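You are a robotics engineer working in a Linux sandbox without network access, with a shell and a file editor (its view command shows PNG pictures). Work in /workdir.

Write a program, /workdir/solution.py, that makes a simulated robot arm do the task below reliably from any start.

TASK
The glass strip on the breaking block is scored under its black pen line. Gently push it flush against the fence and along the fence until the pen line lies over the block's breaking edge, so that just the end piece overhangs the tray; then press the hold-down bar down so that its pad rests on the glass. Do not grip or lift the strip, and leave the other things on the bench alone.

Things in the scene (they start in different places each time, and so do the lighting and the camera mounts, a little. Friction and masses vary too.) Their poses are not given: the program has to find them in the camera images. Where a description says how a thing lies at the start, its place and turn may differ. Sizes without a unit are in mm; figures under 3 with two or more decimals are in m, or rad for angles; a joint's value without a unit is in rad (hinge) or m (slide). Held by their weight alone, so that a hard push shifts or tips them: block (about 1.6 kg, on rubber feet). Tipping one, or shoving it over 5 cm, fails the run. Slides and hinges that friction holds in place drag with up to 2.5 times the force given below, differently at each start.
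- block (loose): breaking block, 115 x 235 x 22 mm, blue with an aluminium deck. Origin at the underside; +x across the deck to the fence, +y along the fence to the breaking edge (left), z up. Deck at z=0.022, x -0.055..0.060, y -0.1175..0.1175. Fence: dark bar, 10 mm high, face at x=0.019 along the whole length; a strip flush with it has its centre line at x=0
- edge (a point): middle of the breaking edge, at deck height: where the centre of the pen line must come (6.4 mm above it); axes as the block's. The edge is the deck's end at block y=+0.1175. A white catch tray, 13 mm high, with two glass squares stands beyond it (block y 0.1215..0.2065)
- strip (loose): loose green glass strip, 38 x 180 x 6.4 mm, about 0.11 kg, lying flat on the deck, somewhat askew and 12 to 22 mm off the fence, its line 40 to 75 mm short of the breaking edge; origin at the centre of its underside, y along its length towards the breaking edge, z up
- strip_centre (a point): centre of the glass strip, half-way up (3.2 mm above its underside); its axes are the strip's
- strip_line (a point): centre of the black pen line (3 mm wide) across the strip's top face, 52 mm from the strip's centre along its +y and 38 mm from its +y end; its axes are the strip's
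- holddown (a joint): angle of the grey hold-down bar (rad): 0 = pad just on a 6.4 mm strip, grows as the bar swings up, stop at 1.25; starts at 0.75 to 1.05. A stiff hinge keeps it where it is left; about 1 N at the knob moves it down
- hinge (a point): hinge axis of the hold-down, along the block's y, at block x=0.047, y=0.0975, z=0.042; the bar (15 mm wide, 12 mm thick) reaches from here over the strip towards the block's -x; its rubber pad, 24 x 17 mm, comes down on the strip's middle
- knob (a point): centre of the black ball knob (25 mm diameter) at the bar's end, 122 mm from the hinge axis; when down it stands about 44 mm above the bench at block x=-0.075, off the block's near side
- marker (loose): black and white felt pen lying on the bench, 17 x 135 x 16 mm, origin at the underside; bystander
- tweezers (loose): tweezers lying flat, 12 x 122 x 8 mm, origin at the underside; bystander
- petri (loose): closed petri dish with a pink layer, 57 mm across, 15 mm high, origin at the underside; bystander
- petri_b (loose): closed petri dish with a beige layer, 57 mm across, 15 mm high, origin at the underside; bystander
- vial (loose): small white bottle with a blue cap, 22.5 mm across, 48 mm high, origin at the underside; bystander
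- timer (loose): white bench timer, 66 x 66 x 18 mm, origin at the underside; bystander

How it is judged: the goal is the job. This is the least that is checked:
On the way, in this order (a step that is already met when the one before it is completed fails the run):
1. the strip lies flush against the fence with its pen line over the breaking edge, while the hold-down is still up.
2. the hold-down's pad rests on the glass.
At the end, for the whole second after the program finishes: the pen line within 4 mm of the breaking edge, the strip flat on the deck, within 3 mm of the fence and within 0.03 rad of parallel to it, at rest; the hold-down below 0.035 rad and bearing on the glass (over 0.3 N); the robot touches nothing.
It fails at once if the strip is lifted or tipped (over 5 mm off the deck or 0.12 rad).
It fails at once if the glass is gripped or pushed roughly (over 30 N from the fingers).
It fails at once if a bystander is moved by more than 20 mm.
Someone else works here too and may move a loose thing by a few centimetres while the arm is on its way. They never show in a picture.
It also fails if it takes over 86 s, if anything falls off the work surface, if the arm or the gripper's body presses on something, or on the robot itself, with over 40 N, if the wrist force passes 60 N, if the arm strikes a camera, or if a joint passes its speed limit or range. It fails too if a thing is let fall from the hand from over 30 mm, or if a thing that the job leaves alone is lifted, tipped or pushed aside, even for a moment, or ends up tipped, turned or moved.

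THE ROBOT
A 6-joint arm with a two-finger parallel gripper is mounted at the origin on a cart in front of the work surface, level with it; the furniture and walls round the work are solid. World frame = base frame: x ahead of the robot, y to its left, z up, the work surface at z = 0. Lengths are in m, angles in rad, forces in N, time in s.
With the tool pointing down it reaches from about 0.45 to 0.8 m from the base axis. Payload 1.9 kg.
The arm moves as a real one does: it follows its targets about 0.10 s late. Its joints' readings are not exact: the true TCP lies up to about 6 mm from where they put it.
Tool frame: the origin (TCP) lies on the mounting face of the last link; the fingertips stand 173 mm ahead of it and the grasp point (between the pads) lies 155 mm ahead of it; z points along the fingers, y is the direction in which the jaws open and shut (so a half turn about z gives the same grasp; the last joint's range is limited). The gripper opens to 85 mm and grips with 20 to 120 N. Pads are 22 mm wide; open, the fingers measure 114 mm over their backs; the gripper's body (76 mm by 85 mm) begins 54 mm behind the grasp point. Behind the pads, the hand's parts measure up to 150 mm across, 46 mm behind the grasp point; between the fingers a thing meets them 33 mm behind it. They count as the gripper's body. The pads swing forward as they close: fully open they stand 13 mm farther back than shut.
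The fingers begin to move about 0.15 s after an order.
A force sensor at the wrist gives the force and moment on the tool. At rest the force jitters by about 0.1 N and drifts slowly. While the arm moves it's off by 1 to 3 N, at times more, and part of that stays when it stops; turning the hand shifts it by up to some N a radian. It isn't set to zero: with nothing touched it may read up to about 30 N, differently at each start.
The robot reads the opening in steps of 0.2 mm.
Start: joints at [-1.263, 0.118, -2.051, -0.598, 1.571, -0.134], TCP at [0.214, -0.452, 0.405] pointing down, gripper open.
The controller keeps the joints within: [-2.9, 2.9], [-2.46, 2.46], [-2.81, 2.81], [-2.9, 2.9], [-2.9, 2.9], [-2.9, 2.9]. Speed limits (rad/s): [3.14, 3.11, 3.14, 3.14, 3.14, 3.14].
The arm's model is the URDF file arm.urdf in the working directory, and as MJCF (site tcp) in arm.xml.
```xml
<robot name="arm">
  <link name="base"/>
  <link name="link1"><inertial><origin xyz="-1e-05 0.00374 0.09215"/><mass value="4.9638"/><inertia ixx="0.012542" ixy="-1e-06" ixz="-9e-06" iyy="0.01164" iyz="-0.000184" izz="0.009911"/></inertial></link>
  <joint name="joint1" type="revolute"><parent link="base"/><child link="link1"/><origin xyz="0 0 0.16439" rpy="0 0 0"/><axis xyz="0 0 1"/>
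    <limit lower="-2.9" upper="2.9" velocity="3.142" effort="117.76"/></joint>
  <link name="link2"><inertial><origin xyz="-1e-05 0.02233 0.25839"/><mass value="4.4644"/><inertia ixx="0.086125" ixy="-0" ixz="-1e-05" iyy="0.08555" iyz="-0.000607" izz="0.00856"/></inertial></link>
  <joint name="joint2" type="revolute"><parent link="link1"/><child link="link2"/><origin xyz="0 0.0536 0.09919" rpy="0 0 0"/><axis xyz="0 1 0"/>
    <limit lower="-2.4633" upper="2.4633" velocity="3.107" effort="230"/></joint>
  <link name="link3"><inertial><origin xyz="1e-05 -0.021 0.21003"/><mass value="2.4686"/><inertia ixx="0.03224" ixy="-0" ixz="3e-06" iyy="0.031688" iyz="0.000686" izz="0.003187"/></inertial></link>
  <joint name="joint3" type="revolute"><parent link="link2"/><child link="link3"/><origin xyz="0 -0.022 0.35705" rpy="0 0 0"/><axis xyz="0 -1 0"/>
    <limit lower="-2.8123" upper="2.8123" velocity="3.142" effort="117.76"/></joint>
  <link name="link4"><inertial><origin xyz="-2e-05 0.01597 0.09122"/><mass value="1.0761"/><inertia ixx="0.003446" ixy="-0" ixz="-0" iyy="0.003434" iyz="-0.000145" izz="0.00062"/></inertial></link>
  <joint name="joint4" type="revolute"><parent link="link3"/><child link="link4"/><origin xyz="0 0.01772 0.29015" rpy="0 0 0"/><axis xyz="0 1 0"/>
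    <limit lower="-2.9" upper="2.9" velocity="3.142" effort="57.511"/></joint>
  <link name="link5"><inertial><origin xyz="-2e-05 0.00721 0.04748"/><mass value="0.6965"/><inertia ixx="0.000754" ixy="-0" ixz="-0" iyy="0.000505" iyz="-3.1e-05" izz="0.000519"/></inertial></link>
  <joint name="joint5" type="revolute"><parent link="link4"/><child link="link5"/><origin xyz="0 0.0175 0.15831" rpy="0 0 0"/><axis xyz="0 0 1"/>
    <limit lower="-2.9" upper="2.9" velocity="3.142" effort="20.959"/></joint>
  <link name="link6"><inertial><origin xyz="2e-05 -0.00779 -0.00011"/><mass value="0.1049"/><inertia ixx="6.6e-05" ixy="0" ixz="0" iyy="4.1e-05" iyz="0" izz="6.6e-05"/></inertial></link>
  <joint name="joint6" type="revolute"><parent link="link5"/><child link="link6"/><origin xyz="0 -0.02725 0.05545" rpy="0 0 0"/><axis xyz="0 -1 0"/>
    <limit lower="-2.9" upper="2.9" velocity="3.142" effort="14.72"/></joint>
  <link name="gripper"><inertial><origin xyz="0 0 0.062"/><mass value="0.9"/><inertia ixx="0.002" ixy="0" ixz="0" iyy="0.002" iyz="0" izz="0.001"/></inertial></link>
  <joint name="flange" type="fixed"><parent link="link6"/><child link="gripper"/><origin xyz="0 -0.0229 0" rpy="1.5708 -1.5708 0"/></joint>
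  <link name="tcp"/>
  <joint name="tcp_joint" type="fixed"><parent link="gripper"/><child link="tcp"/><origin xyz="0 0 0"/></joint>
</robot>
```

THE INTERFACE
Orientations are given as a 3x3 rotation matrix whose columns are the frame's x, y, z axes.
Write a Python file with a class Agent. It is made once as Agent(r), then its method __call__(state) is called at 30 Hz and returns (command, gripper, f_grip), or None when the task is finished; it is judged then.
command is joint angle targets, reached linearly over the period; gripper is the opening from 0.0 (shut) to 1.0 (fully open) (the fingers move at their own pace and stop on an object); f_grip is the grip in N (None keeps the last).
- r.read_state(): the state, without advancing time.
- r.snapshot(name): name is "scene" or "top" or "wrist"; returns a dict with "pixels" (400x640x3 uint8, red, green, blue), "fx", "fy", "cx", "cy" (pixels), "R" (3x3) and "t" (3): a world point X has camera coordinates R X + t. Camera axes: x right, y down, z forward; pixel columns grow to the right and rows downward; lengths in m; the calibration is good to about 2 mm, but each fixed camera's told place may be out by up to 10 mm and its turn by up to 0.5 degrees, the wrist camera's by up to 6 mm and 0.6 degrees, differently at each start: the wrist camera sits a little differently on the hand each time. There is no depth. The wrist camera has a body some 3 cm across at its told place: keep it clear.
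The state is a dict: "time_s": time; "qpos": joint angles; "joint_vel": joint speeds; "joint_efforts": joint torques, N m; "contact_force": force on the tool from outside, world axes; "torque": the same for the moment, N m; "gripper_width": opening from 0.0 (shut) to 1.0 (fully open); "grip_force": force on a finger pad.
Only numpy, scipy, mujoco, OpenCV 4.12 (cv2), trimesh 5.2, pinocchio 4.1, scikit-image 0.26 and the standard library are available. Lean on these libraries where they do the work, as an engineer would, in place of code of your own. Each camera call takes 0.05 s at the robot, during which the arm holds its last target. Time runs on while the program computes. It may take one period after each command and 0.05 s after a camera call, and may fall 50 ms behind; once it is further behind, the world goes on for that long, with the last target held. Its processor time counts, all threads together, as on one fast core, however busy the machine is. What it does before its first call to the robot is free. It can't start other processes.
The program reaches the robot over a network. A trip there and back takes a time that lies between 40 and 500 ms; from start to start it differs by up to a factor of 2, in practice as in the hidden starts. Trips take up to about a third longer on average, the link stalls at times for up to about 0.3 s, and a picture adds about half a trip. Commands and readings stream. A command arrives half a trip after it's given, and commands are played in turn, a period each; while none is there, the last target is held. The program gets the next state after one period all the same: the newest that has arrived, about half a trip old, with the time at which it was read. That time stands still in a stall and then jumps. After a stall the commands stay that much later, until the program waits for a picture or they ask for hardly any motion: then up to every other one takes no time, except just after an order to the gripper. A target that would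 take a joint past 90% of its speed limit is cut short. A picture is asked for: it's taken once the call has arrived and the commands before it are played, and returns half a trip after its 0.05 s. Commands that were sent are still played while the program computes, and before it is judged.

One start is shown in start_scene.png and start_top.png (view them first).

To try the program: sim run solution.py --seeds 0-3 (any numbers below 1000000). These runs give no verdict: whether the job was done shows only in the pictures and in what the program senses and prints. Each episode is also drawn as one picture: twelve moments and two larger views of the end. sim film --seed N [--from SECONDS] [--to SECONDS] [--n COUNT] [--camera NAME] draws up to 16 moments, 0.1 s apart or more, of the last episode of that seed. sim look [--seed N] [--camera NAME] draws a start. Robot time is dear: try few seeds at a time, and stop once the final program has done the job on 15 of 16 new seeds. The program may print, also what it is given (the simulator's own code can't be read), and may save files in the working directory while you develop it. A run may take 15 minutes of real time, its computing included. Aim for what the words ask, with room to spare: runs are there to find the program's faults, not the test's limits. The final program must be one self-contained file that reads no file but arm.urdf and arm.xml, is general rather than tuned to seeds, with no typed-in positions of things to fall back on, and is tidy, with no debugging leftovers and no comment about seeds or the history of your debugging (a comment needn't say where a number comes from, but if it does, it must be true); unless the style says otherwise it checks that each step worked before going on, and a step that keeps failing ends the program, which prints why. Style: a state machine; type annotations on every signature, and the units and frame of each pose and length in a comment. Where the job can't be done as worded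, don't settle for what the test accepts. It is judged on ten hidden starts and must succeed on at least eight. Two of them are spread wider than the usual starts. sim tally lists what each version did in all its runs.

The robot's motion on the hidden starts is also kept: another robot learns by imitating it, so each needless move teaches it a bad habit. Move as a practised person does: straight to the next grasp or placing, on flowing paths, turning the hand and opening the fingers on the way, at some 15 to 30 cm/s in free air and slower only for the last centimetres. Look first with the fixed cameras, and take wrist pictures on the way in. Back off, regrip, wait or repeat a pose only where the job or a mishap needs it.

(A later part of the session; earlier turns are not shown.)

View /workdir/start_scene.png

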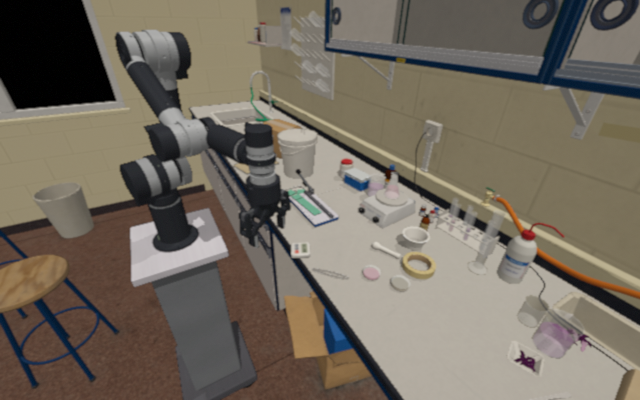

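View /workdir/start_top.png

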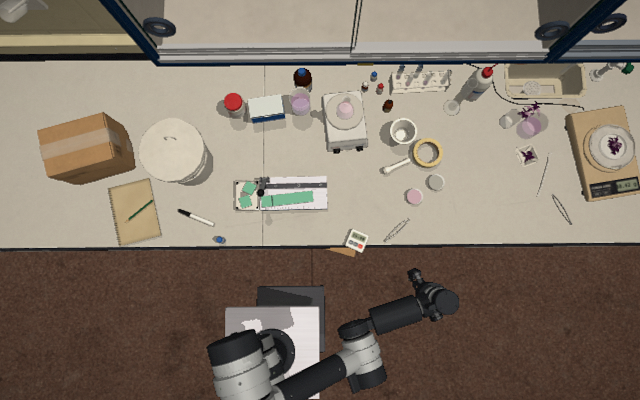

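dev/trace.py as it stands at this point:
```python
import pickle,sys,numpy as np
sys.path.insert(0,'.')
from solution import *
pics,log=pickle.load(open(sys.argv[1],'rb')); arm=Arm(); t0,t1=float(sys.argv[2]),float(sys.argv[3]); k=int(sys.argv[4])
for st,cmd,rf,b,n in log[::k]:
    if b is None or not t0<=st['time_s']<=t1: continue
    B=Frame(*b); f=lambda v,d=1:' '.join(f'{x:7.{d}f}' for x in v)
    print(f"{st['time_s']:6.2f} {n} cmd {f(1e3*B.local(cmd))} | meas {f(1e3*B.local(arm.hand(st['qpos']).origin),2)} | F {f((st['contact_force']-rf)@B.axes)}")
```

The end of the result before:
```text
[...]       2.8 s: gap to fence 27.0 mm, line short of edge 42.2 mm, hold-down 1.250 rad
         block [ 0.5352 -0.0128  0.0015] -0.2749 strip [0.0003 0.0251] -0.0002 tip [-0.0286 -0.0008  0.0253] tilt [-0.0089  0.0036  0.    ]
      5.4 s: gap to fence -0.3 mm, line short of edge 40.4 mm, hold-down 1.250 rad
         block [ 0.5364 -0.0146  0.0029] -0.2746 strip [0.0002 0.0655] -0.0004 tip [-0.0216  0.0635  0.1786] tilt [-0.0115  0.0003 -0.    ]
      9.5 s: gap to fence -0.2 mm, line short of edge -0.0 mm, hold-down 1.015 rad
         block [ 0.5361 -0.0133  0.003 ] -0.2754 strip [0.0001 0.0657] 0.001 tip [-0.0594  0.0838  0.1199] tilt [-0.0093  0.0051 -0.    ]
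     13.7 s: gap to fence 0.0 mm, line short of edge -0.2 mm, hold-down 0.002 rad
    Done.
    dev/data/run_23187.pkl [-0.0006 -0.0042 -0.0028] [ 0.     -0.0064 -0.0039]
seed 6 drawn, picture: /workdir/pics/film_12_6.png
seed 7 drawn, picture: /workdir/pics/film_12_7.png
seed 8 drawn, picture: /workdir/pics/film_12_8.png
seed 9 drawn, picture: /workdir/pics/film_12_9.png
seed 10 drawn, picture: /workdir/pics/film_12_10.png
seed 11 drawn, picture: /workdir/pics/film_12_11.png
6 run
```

```bash
cd /workdir; python dev/trace.py dev/data/run_22454.pkl 9.9 11.6 1; for f in 23187 27845; do echo; python dev/trace.py dev/data/run_$f.pkl 10 13.4 2; done; echo; python dev/trace.py dev/data/run_23187.pkl 3.8 8.8 2
```

```text
 10.08 5 cmd   -21.7    63.9   178.7 | meas  -22.03   62.73  178.67 | F    -0.0    -0.1     0.2
 10.12 5 cmd   -21.6    64.5   178.3 | meas  -22.03   62.82  178.66 | F     0.0    -0.1     0.4
 10.15 5 cmd   -21.4    65.5   177.6 | meas  -22.03   62.90  178.65 | F     0.3    -0.1     0.3
 10.18 5 cmd   -21.1    67.2   176.6 | meas  -22.03   62.99  178.64 | F    -0.0    -0.1     0.1
 10.22 5 cmd   -20.7    69.5   175.2 | meas  -22.02   63.09  178.64 | F     0.2     0.1     0.1
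 10.25 5 cmd   -20.2    72.4   173.4 | meas  -21.96   63.20  178.69 | F     0.1    -0.6     0.3
 10.28 5 cmd   -19.6    75.9   171.3 | meas  -21.88   63.40  178.75 | F     0.1    -0.1     0.3
 10.32 5 cmd   -18.9    79.8   168.9 | meas  -21.83   63.80  178.76 | F    -0.1    -0.4     0.3
 10.35 5 cmd   -18.2    83.7   166.5 | meas  -21.76   64.50  178.76 | F     0.3    -0.4    -0.1
 10.38 5 cmd   -17.6    87.4   164.2 | meas  -21.61   65.65  178.62 | F     0.7    -0.4     0.1
 10.42 5 cmd   -17.0    90.6   162.2 | meas  -21.02   67.26  178.35 | F     0.7    -0.7    -0.0
 10.45 5 cmd   -16.6    93.2   160.5 | meas  -19.88   69.40  177.89 | F     0.9    -1.7    -0.6
 10.48 5 cmd   -16.8    95.1   158.8 | meas  -18.58   72.14  176.94 | F     1.6    -1.4     0.6
 10.52 5 cmd   -17.4    96.3   157.2 | meas  -17.56   75.48  175.11 | F     1.1    -1.5     0.8
 10.55 5 cmd   -18.2    97.0   155.8 | meas  -16.95   79.27  172.49 | F     1.1    -0.8     0.7
 10.58 5 cmd   -19.2    97.4   154.5 | meas  -16.65   83.24  169.39 | F     0.4    -0.0    -0.3
 10.62 5 cmd   -20.3    97.5   153.2 | meas  -16.53   87.07  166.22 | F     0.5    -0.2    -0.7
 10.65 5 cmd   -21.4    97.5   152.0 | meas  -16.50   90.50  163.33 | F    -0.3     0.5    -0.7
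 10.68 5 cmd   -22.5    97.5   150.8 | meas  -16.56   93.30  160.85 | F    -0.4    -0.4    -0.2
 10.72 5 cmd   -23.8    97.5   149.5 | meas  -16.82   95.40  158.77 | F     0.1     0.2    -0.4
 10.75 5 cmd   -25.3    97.5   148.1 | meas  -17.34   96.81  157.03 | F     0.1    -0.5     1.6
 10.78 5 cmd   -27.1    97.5   146.5 | meas  -18.12   97.63  155.52 | F    -0.1     0.2     1.0
 10.82 5 cmd   -29.5    97.5   144.8 | meas  -19.09   98.01  154.21 | F     0.2    -0.2     0.8
 10.85 5 cmd   -32.1    97.5   142.7 | meas  -20.18   98.18  153.01 | F    -0.1    -0.2     0.1
 10.88 5 cmd   -35.0    97.5   140.3 | meas  -21.32   98.36  151.86 | F    -0.3    -0.2    -0.3
 10.92 5 cmd   -38.0    97.5   137.7 | meas  -22.50   98.57  150.66 | F     0.1     0.8     0.4
 10.95 5 cmd   -41.0    97.5   135.0 | meas  -23.77   98.77  149.39 | F     1.5     0.9     0.6
 10.98 5 cmd   -43.8    97.5   132.2 | meas  -25.15   98.93  148.07 | F    -1.1    -1.2     3.9
 11.02 5 cmd   -46.6    97.5   129.3 | meas  -26.81   99.11  146.49 | F    -3.9    -3.5     7.5
 11.05 5 cmd   -46.6    97.5   129.4 | meas  -28.92   99.12  144.53 | F    -8.1    -4.0    12.8
 11.08 5 cmd   -46.6    97.5   129.7 | meas  -31.48   99.10  142.21 | F   -10.9    -4.0    16.4
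 11.12 5 cmd   -46.6    97.5   130.4 | meas  -34.38   99.15  139.67 | F   -11.3    -3.8    16.6
 11.15 5 cmd   -46.6    97.5   131.7 | meas  -37.48   99.18  136.94 | F    -9.7    -4.4    14.4
 11.18 5 cmd   -46.6    97.5   133.6 | meas  -40.63   99.22  134.21 | F    -6.5    -4.6     8.7
 11.22 5 cmd   -46.6    97.5   136.4 | meas  -43.58   99.38  131.68 | F    -0.8    -0.9     0.5
 11.25 5 cmd   -46.6    97.5   139.9 | meas  -45.96   99.67  129.68 | F     0.4     0.1     0.5
 11.28 5 cmd   -46.6    97.5   144.1 | meas  -47.41   99.88  128.45 | F     0.2    -0.3     0.3
 11.32 5 cmd   -46.6    97.5   149.0 | meas  -47.89   99.91  128.03 | F     0.3    -0.1     0.1
 11.35 5 cmd   -46.6    97.5   154.1 | meas  -47.84   99.77  128.29 | F     0.3     0.2    -0.2
 11.38 5 cmd   -46.6    97.5   159.1 | meas  -47.86   99.59  129.16 | F     0.4     0.0    -0.1
 11.42 5 cmd   -46.6    97.5   163.8 | meas  -48.26   99.43  130.51 | F    -0.3     0.3    -0.2
 11.45 5 cmd   -46.6    97.5   167.8 | meas  -48.66   99.27  132.77 | F     0.2     0.5    -1.9
 11.48 5 cmd   -46.6    97.5   171.0 | meas  -48.76   99.08  136.18 | F     0.2    -0.2    -1.3
 11.52 5 cmd   -46.6    97.5   173.5 | meas  -48.56   98.91  140.57 | F    -0.3     0.1    -1.2
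 11.55 5 cmd   -46.6    97.5   175.2 | meas  -48.26   98.77  145.61 | F    -0.4     1.9    -0.2
 11.58 5 cmd   -46.6    97.5   176.2 | meas  -47.93   98.67  150.96 | F     0.8    -0.5     0.9

 10.00 5 cmd    -2.6    88.9   170.5 | meas  -15.87   70.42  178.88 | F    -0.1     0.2     0.5
 10.07 5 cmd     0.8    93.6   169.0 | meas  -11.20   76.74  176.36 | F     0.7    -0.8     1.5
 10.13 5 cmd     1.4    96.6   166.6 | meas   -6.00   83.84  173.42 | F     0.9     1.4     0.6
 10.20 5 cmd    -0.6    97.5   164.1 | meas   -1.49   90.10  170.87 | F     0.6    -0.2    -0.6
 10.27 5 cmd    -3.2    97.5   161.9 | meas    0.99   94.57  168.43 | F     1.9     0.1     1.1
 10.33 5 cmd    -6.1    97.5   159.6 | meas    0.36   96.87  165.40 | F     0.2     0.0    -0.8
 10.40 5 cmd   -10.5    97.5   156.9 | meas   -0.28   97.99  164.50 | F     0.8    -0.1     1.1
 10.47 5 cmd   -16.6    97.5   153.4 | meas   -2.90   97.98  161.98 | F     1.1     1.0     0.2
 10.53 5 cmd   -23.3    97.5   149.2 | meas   -6.75   97.74  158.42 | F     0.1     2.3     6.6
 10.60 5 cmd   -29.8    97.5   144.5 | meas  -11.23   97.90  155.77 | F    -1.4     0.1     9.4
 10.67 5 cmd   -36.0    97.5   139.5 | meas  -17.31   97.92  152.32 | F    -1.2     1.5     7.5
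 10.73 5 cmd   -41.9    97.5   134.1 | meas  -24.16   97.90  147.81 | F    -0.2     1.9     3.7
 10.80 5 cmd   -47.5    97.5   128.4 | meas  -30.88   97.87  142.77 | F     0.5     2.0     2.3
 10.87 5 cmd   -52.7    97.5   122.3 | meas  -37.07   97.70  138.16 | F     1.1     0.2     1.5
 10.93 5 cmd   -57.6    97.5   116.0 | meas  -42.56   97.66  134.08 | F     2.0     0.2     1.3
 11.00 5 cmd   -62.1    97.5   109.3 | meas  -47.76   97.70  129.07 | F     1.6     1.1     1.9
 11.07 5 cmd   -66.1    97.5   102.4 | meas  -52.86   97.73  123.07 | F     0.9     0.6     2.6
 11.13 5 cmd   -69.7    97.5    95.3 | meas  -57.65   97.79  116.61 | F     1.1     1.2     1.8
 11.20 5 cmd   -72.8    97.5    87.9 | meas  -62.05   97.87  109.86 | F     0.5     1.3     2.3
 11.27 5 cmd   -75.3    97.5    80.3 | meas  -66.02   97.95  102.86 | F     0.9     1.8     2.1
 11.33 5 cmd   -77.3    97.5    73.1 | meas  -69.57   98.03   95.59 | F    -0.8     2.9     3.2
 11.40 5 cmd   -78.5    97.5    67.4 | meas  -72.67   98.08   88.07 | F    -2.1     1.4     3.0
 11.47 5 cmd   -79.1    97.5    63.4 | meas  -75.28   98.06   80.43 | F    -1.5     2.9     2.2
 11.53 5 cmd   -79.5    97.5    60.2 | meas  -77.28   97.95   73.29 | F    -1.0     1.6     1.5
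 11.60 5 cmd   -79.8    97.5    58.1 | meas  -78.57   97.84   67.55 | F    -0.7     1.9     1.5
 11.67 5 cmd   -79.9    97.5    57.3 | meas  -79.22   97.78   63.41 | F    -0.9     0.9     1.8
 11.73 5 cmd   -79.9    97.5    57.0 | meas  -79.59   97.72   60.35 | F    -0.6     1.6     2.1
 11.80 5 cmd   -79.9    97.5    56.7 | meas  -79.83   97.64   58.36 | F    -0.6     1.5     2.3
 11.87 5 cmd   -79.9    97.5    56.7 | meas  -79.88   97.62   57.56 | F    -1.5     1.4     2.5
 11.93 5 cmd   -79.9    97.5    56.7 | meas  -79.80   97.63   57.36 | F    -1.7     0.7     2.4
 12.00 5 cmd   -79.9    97.5    56.7 | meas  -79.80   97.64   57.22 | F    -1.5     0.8     2.8
 12.07 5 cmd   -79.9    97.5    56.6 | meas  -79.81   97.64   57.15 | F    -1.7     0.8     2.4
 12.13 5 cmd   -79.9    97.5    56.6 | meas  -79.82   97.63   57.08 | F    -1.5     0.8     2.5
 12.20 5 cmd   -79.9    97.5    56.5 | meas  -79.84   97.63   57.00 | F    -1.4     0.9     2.6
 12.27 5 cmd   -79.9    97.5    56.4 | meas  -79.85   97.63   56.88 | F    -1.6     1.0     2.6
 12.33 5 cmd   -79.9    97.5    56.2 | meas  -79.87   97.62   56.75 | F    -1.3     0.7     2.5
 12.40 5 cmd   -79.9    97.5    56.1 | meas  -79.87   97.62   56.60 | F    -1.4     0.8     2.5
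 12.47 5 cmd   -79.9    97.5    56.0 | meas  -79.87   97.61   56.45 | F    -1.0     0.6     2.4
 12.53 5 cmd   -79.9    97.5    55.8 | meas  -79.87   97.62   56.29 | F    -1.9     0.6     2.8
 12.60 5 cmd   -79.9    97.5    55.6 | meas  -79.87   97.62   56.12 | F    -1.8     0.5     2.7
 12.67 5 cmd   -79.9    97.5    55.5 | meas  -79.87   97.61   55.97 | F    -1.5     0.4     1.9
 12.73 5 cmd   -79.9    97.5    55.3 | meas  -79.91   97.60   55.81 | F    -1.2     0.7     3.3
 12.80 5 cmd   -79.9    97.5    55.2 | meas  -79.88   97.62   55.72 | F    -2.1     0.5     4.3
 12.87 5 cmd   -79.9    97.5    55.6 | meas  -79.86   97.64   55.62 | F    -3.0     0.7     6.0
 12.93 5 cmd   -79.9    97.5    57.6 | meas  -79.83   97.65   55.55 | F    -4.0     0.7     7.2
 13.00 5 cmd   -79.9    97.5    62.2 | meas  -79.84   97.65   55.53 | F    -4.1     0.6     7.2
 13.07 5 cmd   -79.9    97.5    69.1 | meas  -79.82   97.65   55.62 | F    -4.0     0.5     4.9
 13.13 5 cmd   -78.7    96.7    77.5 | meas  -80.59   97.31   56.57 | F    -0.2    -0.5     0.1
 13.20 5 cmd   -75.1    94.5    87.0 | meas  -82.08   96.78   60.21 | F     0.2    -0.5    -0.4
 13.27 5 cmd   -70.4    91.5    97.3 | meas  -82.85   96.51   66.95 | F    -0.4    -0.8     0.6
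 13.33 5 cmd   -66.1    88.8   106.8 | meas  -81.76   96.41   75.70 | F    -0.1     0.9    -0.2
 13.40 5 cmd   -62.9    86.8   113.7 | meas  -78.14   94.96   85.70 | F    -0.2     0.4    -0.3

 10.05 5 cmd   -25.4    85.9   160.0 | meas  -20.82   67.17  177.64 | F     1.1    -0.4     0.0
 10.12 5 cmd   -26.4    92.1   154.9 | meas  -21.49   72.52  173.31 | F     0.3     0.7     0.3
 10.18 5 cmd   -27.7    95.7   151.1 | meas  -23.23   79.71  166.72 | F    -0.7    -0.0    -0.6
 10.25 5 cmd   -29.4    97.1   148.0 | meas  -24.89   87.00  160.16 | F     1.8     0.7    -0.1
 10.32 5 cmd   -31.3    97.5   145.3 | meas  -26.30   92.72  154.85 | F     1.4     1.2    -1.1
 10.38 5 cmd   -33.4    97.5   142.7 | meas  -27.67   96.00  151.01 | F     0.7     1.4    -0.4
 10.45 5 cmd   -35.9    97.5   139.8 | meas  -29.35   97.31  148.04 | F     0.3     0.4    -0.5
 10.52 5 cmd   -39.8    97.5   136.1 | meas  -31.34   97.78  145.35 | F     0.3     0.4    -0.3
 10.58 5 cmd   -44.9    97.5   131.2 | meas  -33.52   98.28  142.64 | F     0.4     0.4    -0.0
 10.65 5 cmd   -50.3    97.5   125.3 | meas  -36.04   98.75  139.84 | F    -0.6    -2.7     4.7
 10.72 5 cmd   -55.3    97.5   119.1 | meas  -39.69   98.83  136.35 | F    -1.7    -4.1     5.5
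 10.78 5 cmd   -60.0    97.5   112.6 | meas  -44.69   98.90  131.38 | F    -0.2    -3.3     3.1
 10.85 5 cmd   -64.2    97.5   105.8 | meas  -50.15   99.06  125.32 | F    -0.5    -1.5     1.8
 10.92 5 cmd   -68.0    97.5    98.8 | meas  -55.28   99.20  118.85 | F    -0.4    -1.3     1.6
 10.98 5 cmd   -71.3    97.5    91.5 | meas  -59.89   99.25  112.21 | F    -0.2    -0.6     1.4
 11.05 5 cmd   -74.2    97.5    84.0 | meas  -64.04   99.28  105.34 | F     0.8    -0.8     0.5
 11.12 5 cmd   -76.5    97.5    76.4 | meas  -67.77   99.31   98.19 | F     0.2    -1.2     1.9
 11.18 5 cmd   -78.1    97.5    69.5 | meas  -71.08   99.34   90.79 | F    -1.1    -0.4     2.4
 11.25 5 cmd   -79.0    97.5    64.3 | meas  -73.94   99.39   83.15 | F    -1.0     0.2     2.6
 11.32 5 cmd   -79.5    97.5    60.6 | meas  -76.36   99.46   75.48 | F    -1.1    -0.5     2.6
 11.38 5 cmd   -79.8    97.5    58.3 | meas  -78.17   99.53   68.55 | F     0.0    -1.9     1.1
 11.45 5 cmd   -79.9    97.5    57.3 | meas  -79.25   99.57   63.23 | F     0.1     0.2     0.7
 11.52 5 cmd   -79.9    97.5    57.2 | meas  -79.80   99.57   59.65 | F     0.6    -0.3     0.9
 11.58 5 cmd   -79.9    97.5    56.8 | meas  -80.08   99.42   57.63 | F     0.2     1.6     1.4
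 11.65 5 cmd   -79.9    97.5    56.5 | meas  -80.07   99.09   57.03 | F     0.1     1.7     0.7
 11.72 5 cmd   -79.9    97.5    56.5 | meas  -79.77   98.59   57.23 | F     0.1     0.3    -0.2
 11.78 5 cmd   -79.9    97.5    56.5 | meas  -79.54   98.11   57.32 | F     0.5     0.1     0.1
 11.85 5 cmd   -79.9    97.5    56.5 | meas  -79.54   97.80   57.14 | F     0.4     0.4    -0.1
 11.92 5 cmd   -79.9    97.5    56.5 | meas  -79.56   97.66   57.03 | F     0.4     1.4     0.6
 11.98 5 cmd   -79.9    97.5    56.5 | meas  -79.55   97.58   57.00 | F     0.5     1.9     1.4
 12.05 5 cmd   -79.9    97.5    56.4 | meas  -79.58   97.54   56.94 | F     0.6     1.6     1.0
 12.12 5 cmd   -79.9    97.5    56.4 | meas  -79.61   97.49   56.86 | F     0.6     2.1     1.5
 12.18 5 cmd   -79.9    97.5    56.3 | meas  -79.64   97.46   56.77 | F     0.6     1.6     1.2
 12.25 5 cmd   -79.9    97.5    56.1 | meas  -79.67   97.44   56.65 | F     0.9     1.3     1.3
 12.32 5 cmd   -79.9    97.5    56.0 | meas  -79.80   97.43   56.49 | F     1.2     1.4     1.3
 12.38 5 cmd   -79.9    97.5    55.9 | meas  -79.84   97.41   56.35 | F     1.6     0.8     1.2
 12.45 5 cmd   -79.9    97.5    55.7 | meas  -79.85   97.41   56.20 | F     1.5     1.0     1.4
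 12.52 5 cmd   -79.9    97.5    55.5 | meas  -79.88   97.42   56.02 | F     1.3     1.0     1.4
 12.58 5 cmd   -79.9    97.5    55.3 | meas  -79.89   97.42   55.85 | F     1.2     0.9     1.2
 12.65 5 cmd   -79.9    97.5    55.2 | meas  -79.91   97.42   55.67 | F     1.2     1.0     1.2
 12.72 5 cmd   -79.9    97.5    55.0 | meas  -79.93   97.43   55.48 | F     1.3     1.1     1.4
 12.78 5 cmd   -79.9    97.5    54.9 | meas  -79.88   97.42   55.36 | F     0.8     1.5     2.8
 12.85 5 cmd   -79.9    97.5    54.7 | meas  -79.85   97.42   55.24 | F    -0.1     1.8     4.4
 12.92 5 cmd   -79.9    97.5    55.1 | meas  -79.83   97.42   55.12 | F    -0.8     2.3     5.5
 12.98 5 cmd   -79.9    97.5    57.1 | meas  -79.81   97.41   55.05 | F    -1.8     2.5     7.0
 13.05 5 cmd   -79.9    97.5    61.7 | meas  -79.81   97.41   55.03 | F    -1.3     2.4     7.2
 13.12 5 cmd   -79.9    97.5    68.6 | meas  -79.81   97.40   55.24 | F     0.2     1.9     2.7
 13.18 5 cmd   -78.8    96.8    76.9 | meas  -81.23   97.74   56.08 | F     0.2    -0.2    -1.7
 13.25 5 cmd   -75.4    94.6    86.4 | meas  -82.97   98.20   59.75 | F     0.4     0.6    -1.4
 13.32 5 cmd   -70.7    91.7    96.7 | meas  -83.59   98.21   66.38 | F     0.4     2.0    -1.1
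 13.38 5 cmd   -66.3    88.9   106.3 | meas  -81.92   97.13   75.02 | F    -1.7     1.5    -0.6

  3.85 3 cmd   -59.1     0.0    31.0 | meas  -58.04    2.94   42.15 | F     1.0     0.3    -0.4
  3.92 3 cmd   -59.1     0.0    28.7 | meas  -57.99    2.76   37.74 | F     0.6     0.8    -0.5
  3.98 3 cmd   -58.9     0.0    26.4 | meas  -58.40    2.23   33.70 | F     0.3     0.4     0.1
  4.05 3 cmd   -57.4     0.0    24.8 | meas  -58.73    1.63   30.62 | F    -0.1     0.1    -0.2
  4.12 3 cmd   -55.0     0.0    24.6 | meas  -58.73    1.14   28.32 | F    -0.2    -1.0    -0.2
  4.18 3 cmd   -52.7     0.0    24.6 | meas  -59.13    0.60   25.80 | F    -0.6    -0.2    -1.0
  4.25 3 cmd   -50.4     0.0    24.6 | meas  -58.88    0.13   23.90 | F    -1.0     0.4    -1.4
  4.32 3 cmd   -48.0     0.0    24.6 | meas  -55.45    0.11   24.58 | F     0.5    -0.7    -1.5
  4.38 3 cmd   -45.7     0.0    24.6 | meas  -52.19    0.10   25.12 | F    -0.3    -0.2    -0.1
  4.45 3 cmd   -43.4     0.0    24.6 | meas  -49.52    0.07   25.28 | F    -0.5     0.2    -0.1
  4.52 3 cmd   -41.0     0.0    24.6 | meas  -47.14    0.03   25.23 | F    -0.4    -0.1    -0.2
  4.58 3 cmd   -38.7     0.0    24.6 | meas  -44.83    0.01   25.12 | F    -0.9    -0.4     0.5
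  4.65 3 cmd   -36.4     0.0    24.6 | meas  -42.46    0.02   25.07 | F    -1.0    -0.4     1.3
  4.72 3 cmd   -34.0     0.0    24.6 | meas  -40.09    0.03   25.04 | F    -1.1    -0.3     2.1
  4.78 3 cmd   -32.2     0.0    24.6 | meas  -37.76    0.04   25.00 | F    -1.1    -0.1     2.2
  4.85 3 cmd   -31.2     0.0    24.6 | meas  -35.45    0.04   24.96 | F    -0.8    -0.2     3.1
  4.92 3 cmd   -31.0     0.0    24.6 | meas  -33.24    0.04   24.94 | F    -1.1    -0.4     2.6
  4.98 3 cmd   -30.6     0.0    24.6 | meas  -31.59    0.06   24.92 | F    -0.9    -0.6     3.5
  5.05 3 cmd   -30.3     0.0    24.6 | meas  -30.82    0.08   24.90 | F    -1.6    -0.2     3.9
  5.12 3 cmd   -30.1     0.0    24.6 | meas  -30.64    0.08   24.85 | F    -2.5     0.1     5.5
  5.18 3 cmd   -29.9     0.0    24.6 | meas  -30.44    0.10   24.85 | F    -2.2     0.3     5.3
  5.25 3 cmd   -29.7     0.0    24.6 | meas  -30.18    0.11   24.86 | F    -1.9    -0.1     4.9
  5.32 3 cmd   -29.5     0.0    24.6 | meas  -29.97    0.12   24.86 | F    -2.5    -0.0     5.2
  5.38 3 cmd   -29.5     0.0    24.6 | meas  -29.86    0.13   24.80 | F    -4.2    -0.2     7.2
  5.59 4 cmd   -28.9    -1.1    25.3 | meas  -28.90   -0.62   25.39 | F    -6.5    -0.4     8.7
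  5.66 4 cmd   -30.2    -2.5    25.8 | meas  -28.90   -0.62   25.39 | F    -6.3    -0.4     8.8
  5.72 4 cmd   -32.9    -5.7    26.7 | meas  -28.90   -0.63   25.39 | F    -6.4    -0.3     8.9
  5.79 4 cmd   -35.4   -11.2    28.8 | meas  -28.82   -0.92   25.39 | F    -6.2     3.6     8.8
  5.86 4 cmd   -35.6   -18.6    32.4 | meas  -30.12   -2.73   24.72 | F     1.4    -0.3     0.1
  5.92 4 cmd   -35.2   -27.5    36.1 | meas  -33.68   -6.86   24.36 | F     0.8     1.1    -1.4
  5.99 4 cmd   -33.1   -37.5    38.2 | meas  -36.28  -13.05   26.56 | F    -0.4     0.1    -2.1
  6.06 4 cmd   -29.5   -48.3    38.4 | meas  -35.53  -20.82   31.83 | F    -0.4     0.3     0.1
  6.12 4 cmd   -25.6   -59.3    38.4 | meas  -33.56  -30.08   36.67 | F     0.8    -0.4     1.0
  6.19 4 cmd   -22.3   -68.6    38.4 | meas  -31.42  -40.50   38.87 | F     0.0     0.1     1.3
  6.26 4 cmd   -20.1   -75.0    38.4 | meas  -29.55  -51.51   38.59 | F     0.3    -0.4    -1.4
  6.33 4 cmd   -18.7   -78.6    37.1 | meas  -26.04  -62.07   39.07 | F     1.2    -1.4    -1.4
  6.39 4 cmd   -18.2   -79.9    34.8 | meas  -22.19  -70.74   40.02 | F    -0.3    -1.0    -0.6
  6.46 4 cmd   -18.0   -80.0    32.5 | meas  -19.36  -76.60   40.05 | F    -0.3    -1.5    -1.1
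  6.53 4 cmd   -18.0   -79.7    30.2 | meas  -18.62  -79.55   37.77 | F    -0.7    -0.5    -0.4
  6.59 4 cmd   -18.0   -79.4    27.9 | meas  -19.18  -80.33   34.18 | F    -0.1     0.3    -0.4
  6.66 4 cmd   -18.0   -78.6    25.7 | meas  -19.09  -80.33   31.41 | F    -0.4     0.1    -0.5
  6.72 4 cmd   -18.0   -76.6    24.7 | meas  -18.90  -80.34   28.94 | F     0.5     0.3    -0.5
  6.79 4 cmd   -18.0   -74.3    24.6 | meas  -18.66  -80.34   26.69 | F     0.4    -0.4    -0.9
  6.86 4 cmd   -17.9   -71.6    24.6 | meas  -18.53  -79.87   24.80 | F     0.2    -0.4    -0.6
  6.92 4 cmd   -17.7   -68.6    24.6 | meas  -18.52  -77.97   23.86 | F     1.0    -1.2     0.2
  6.99 4 cmd   -17.5   -65.2    24.6 | meas  -18.29  -75.20   24.00 | F     0.8    -0.5    -0.2
  7.06 4 cmd   -17.2   -61.9    24.6 | meas  -17.83  -71.98   24.45 | F    -0.4    -0.2    -0.5
  7.12 4 cmd   -16.9   -58.6    24.6 | meas  -17.16  -68.46   25.03 | F    -1.0    -0.3    -0.6
  7.19 4 cmd   -16.7   -55.3    24.6 | meas  -16.32  -64.83   25.73 | F    -1.0    -1.0    -0.5
  7.26 4 cmd   -16.4   -52.0    24.6 | meas  -15.93  -61.23   25.90 | F     0.3    -0.3     0.1
  7.33 4 cmd   -16.1   -48.6    24.6 | meas  -15.95  -57.75   25.58 | F    -0.4    -1.3    -0.9
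  7.39 4 cmd   -15.9   -45.3    24.6 | meas  -15.95  -54.34   25.28 | F    -0.1    -0.4    -0.8
  7.46 4 cmd   -15.6   -42.0    24.6 | meas  -15.88  -50.97   25.07 | F     0.0    -1.2    -0.3
  7.53 4 cmd   -15.3   -38.7    24.6 | meas  -15.75  -47.64   24.93 | F    -0.4    -0.8    -0.4
  7.59 4 cmd   -15.1   -35.9    24.6 | meas  -15.60  -44.33   24.81 | F    -0.5    -0.8    -0.4
  7.66 4 cmd   -15.0   -33.9    24.6 | meas  -15.42  -41.02   24.72 | F    -0.7    -0.4     0.3
  7.72 4 cmd   -15.0   -32.8    24.6 | meas  -15.22  -37.87   24.67 | F    -0.2    -1.1    -0.4
  7.79 4 cmd   -15.0   -31.9    24.6 | meas  -15.04  -35.28   24.65 | F     0.3    -0.4     0.2
  7.86 4 cmd   -15.0   -31.6    24.6 | meas  -14.97  -33.50   24.64 | F     0.1    -0.8    -0.3
  7.92 4 cmd   -15.0   -31.6    24.7 | meas  -14.96  -32.39   24.65 | F    -0.6    -0.9     0.1
  7.99 4 cmd   -15.0   -32.2    25.3 | meas  -14.96  -31.77   24.65 | F    -0.1    -0.6     0.1
  8.06 4 cmd   -15.0   -33.8    26.9 | meas  -14.96  -31.55   24.65 | F     0.1    -0.8     0.0
  8.12 4 cmd   -15.0   -36.1    29.2 | meas  -15.14  -31.56   24.48 | F     0.3    -0.5    -0.1
  8.19 4 cmd   -15.0   -38.3    31.9 | meas  -15.71  -31.60   24.08 | F    -0.0    -0.5    -0.9
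  8.26 4 cmd   -15.0   -40.1    35.9 | meas  -15.65  -32.20   25.36 | F    -0.1    -0.1    -1.1
  8.32 4 cmd   -15.0   -40.5    42.5 | meas  -14.60  -34.14   28.62 | F     0.8    -0.5    -1.0
  8.39 4 cmd   -15.0   -40.5    52.2 | meas  -14.21  -36.61   32.43 | F    -0.1    -0.8    -0.2
  8.46 4 cmd   -15.0   -40.4    64.3 | meas  -14.71  -38.63   37.08 | F     0.0    -0.6    -1.2
  8.53 4 cmd   -15.1   -38.8    76.9 | meas  -15.20  -39.55   44.07 | F     0.6    -1.1    -2.3
  8.59 4 cmd   -15.3   -34.9    88.3 | meas  -15.99  -39.80   53.68 | F    -0.4    -1.2    -1.3
  8.66 4 cmd   -15.6   -28.5    98.8 | meas  -17.19  -39.85   65.09 | F     0.3     0.2     0.5
  8.72 4 cmd   -16.0   -19.1   108.8 | meas  -17.12  -39.20   77.62 | F    -0.7    -0.5    -0.7
  8.79 4 cmd   -16.6    -6.8   119.5 | meas  -16.64  -35.68   89.61 | F     0.4    -2.2     0.9
```

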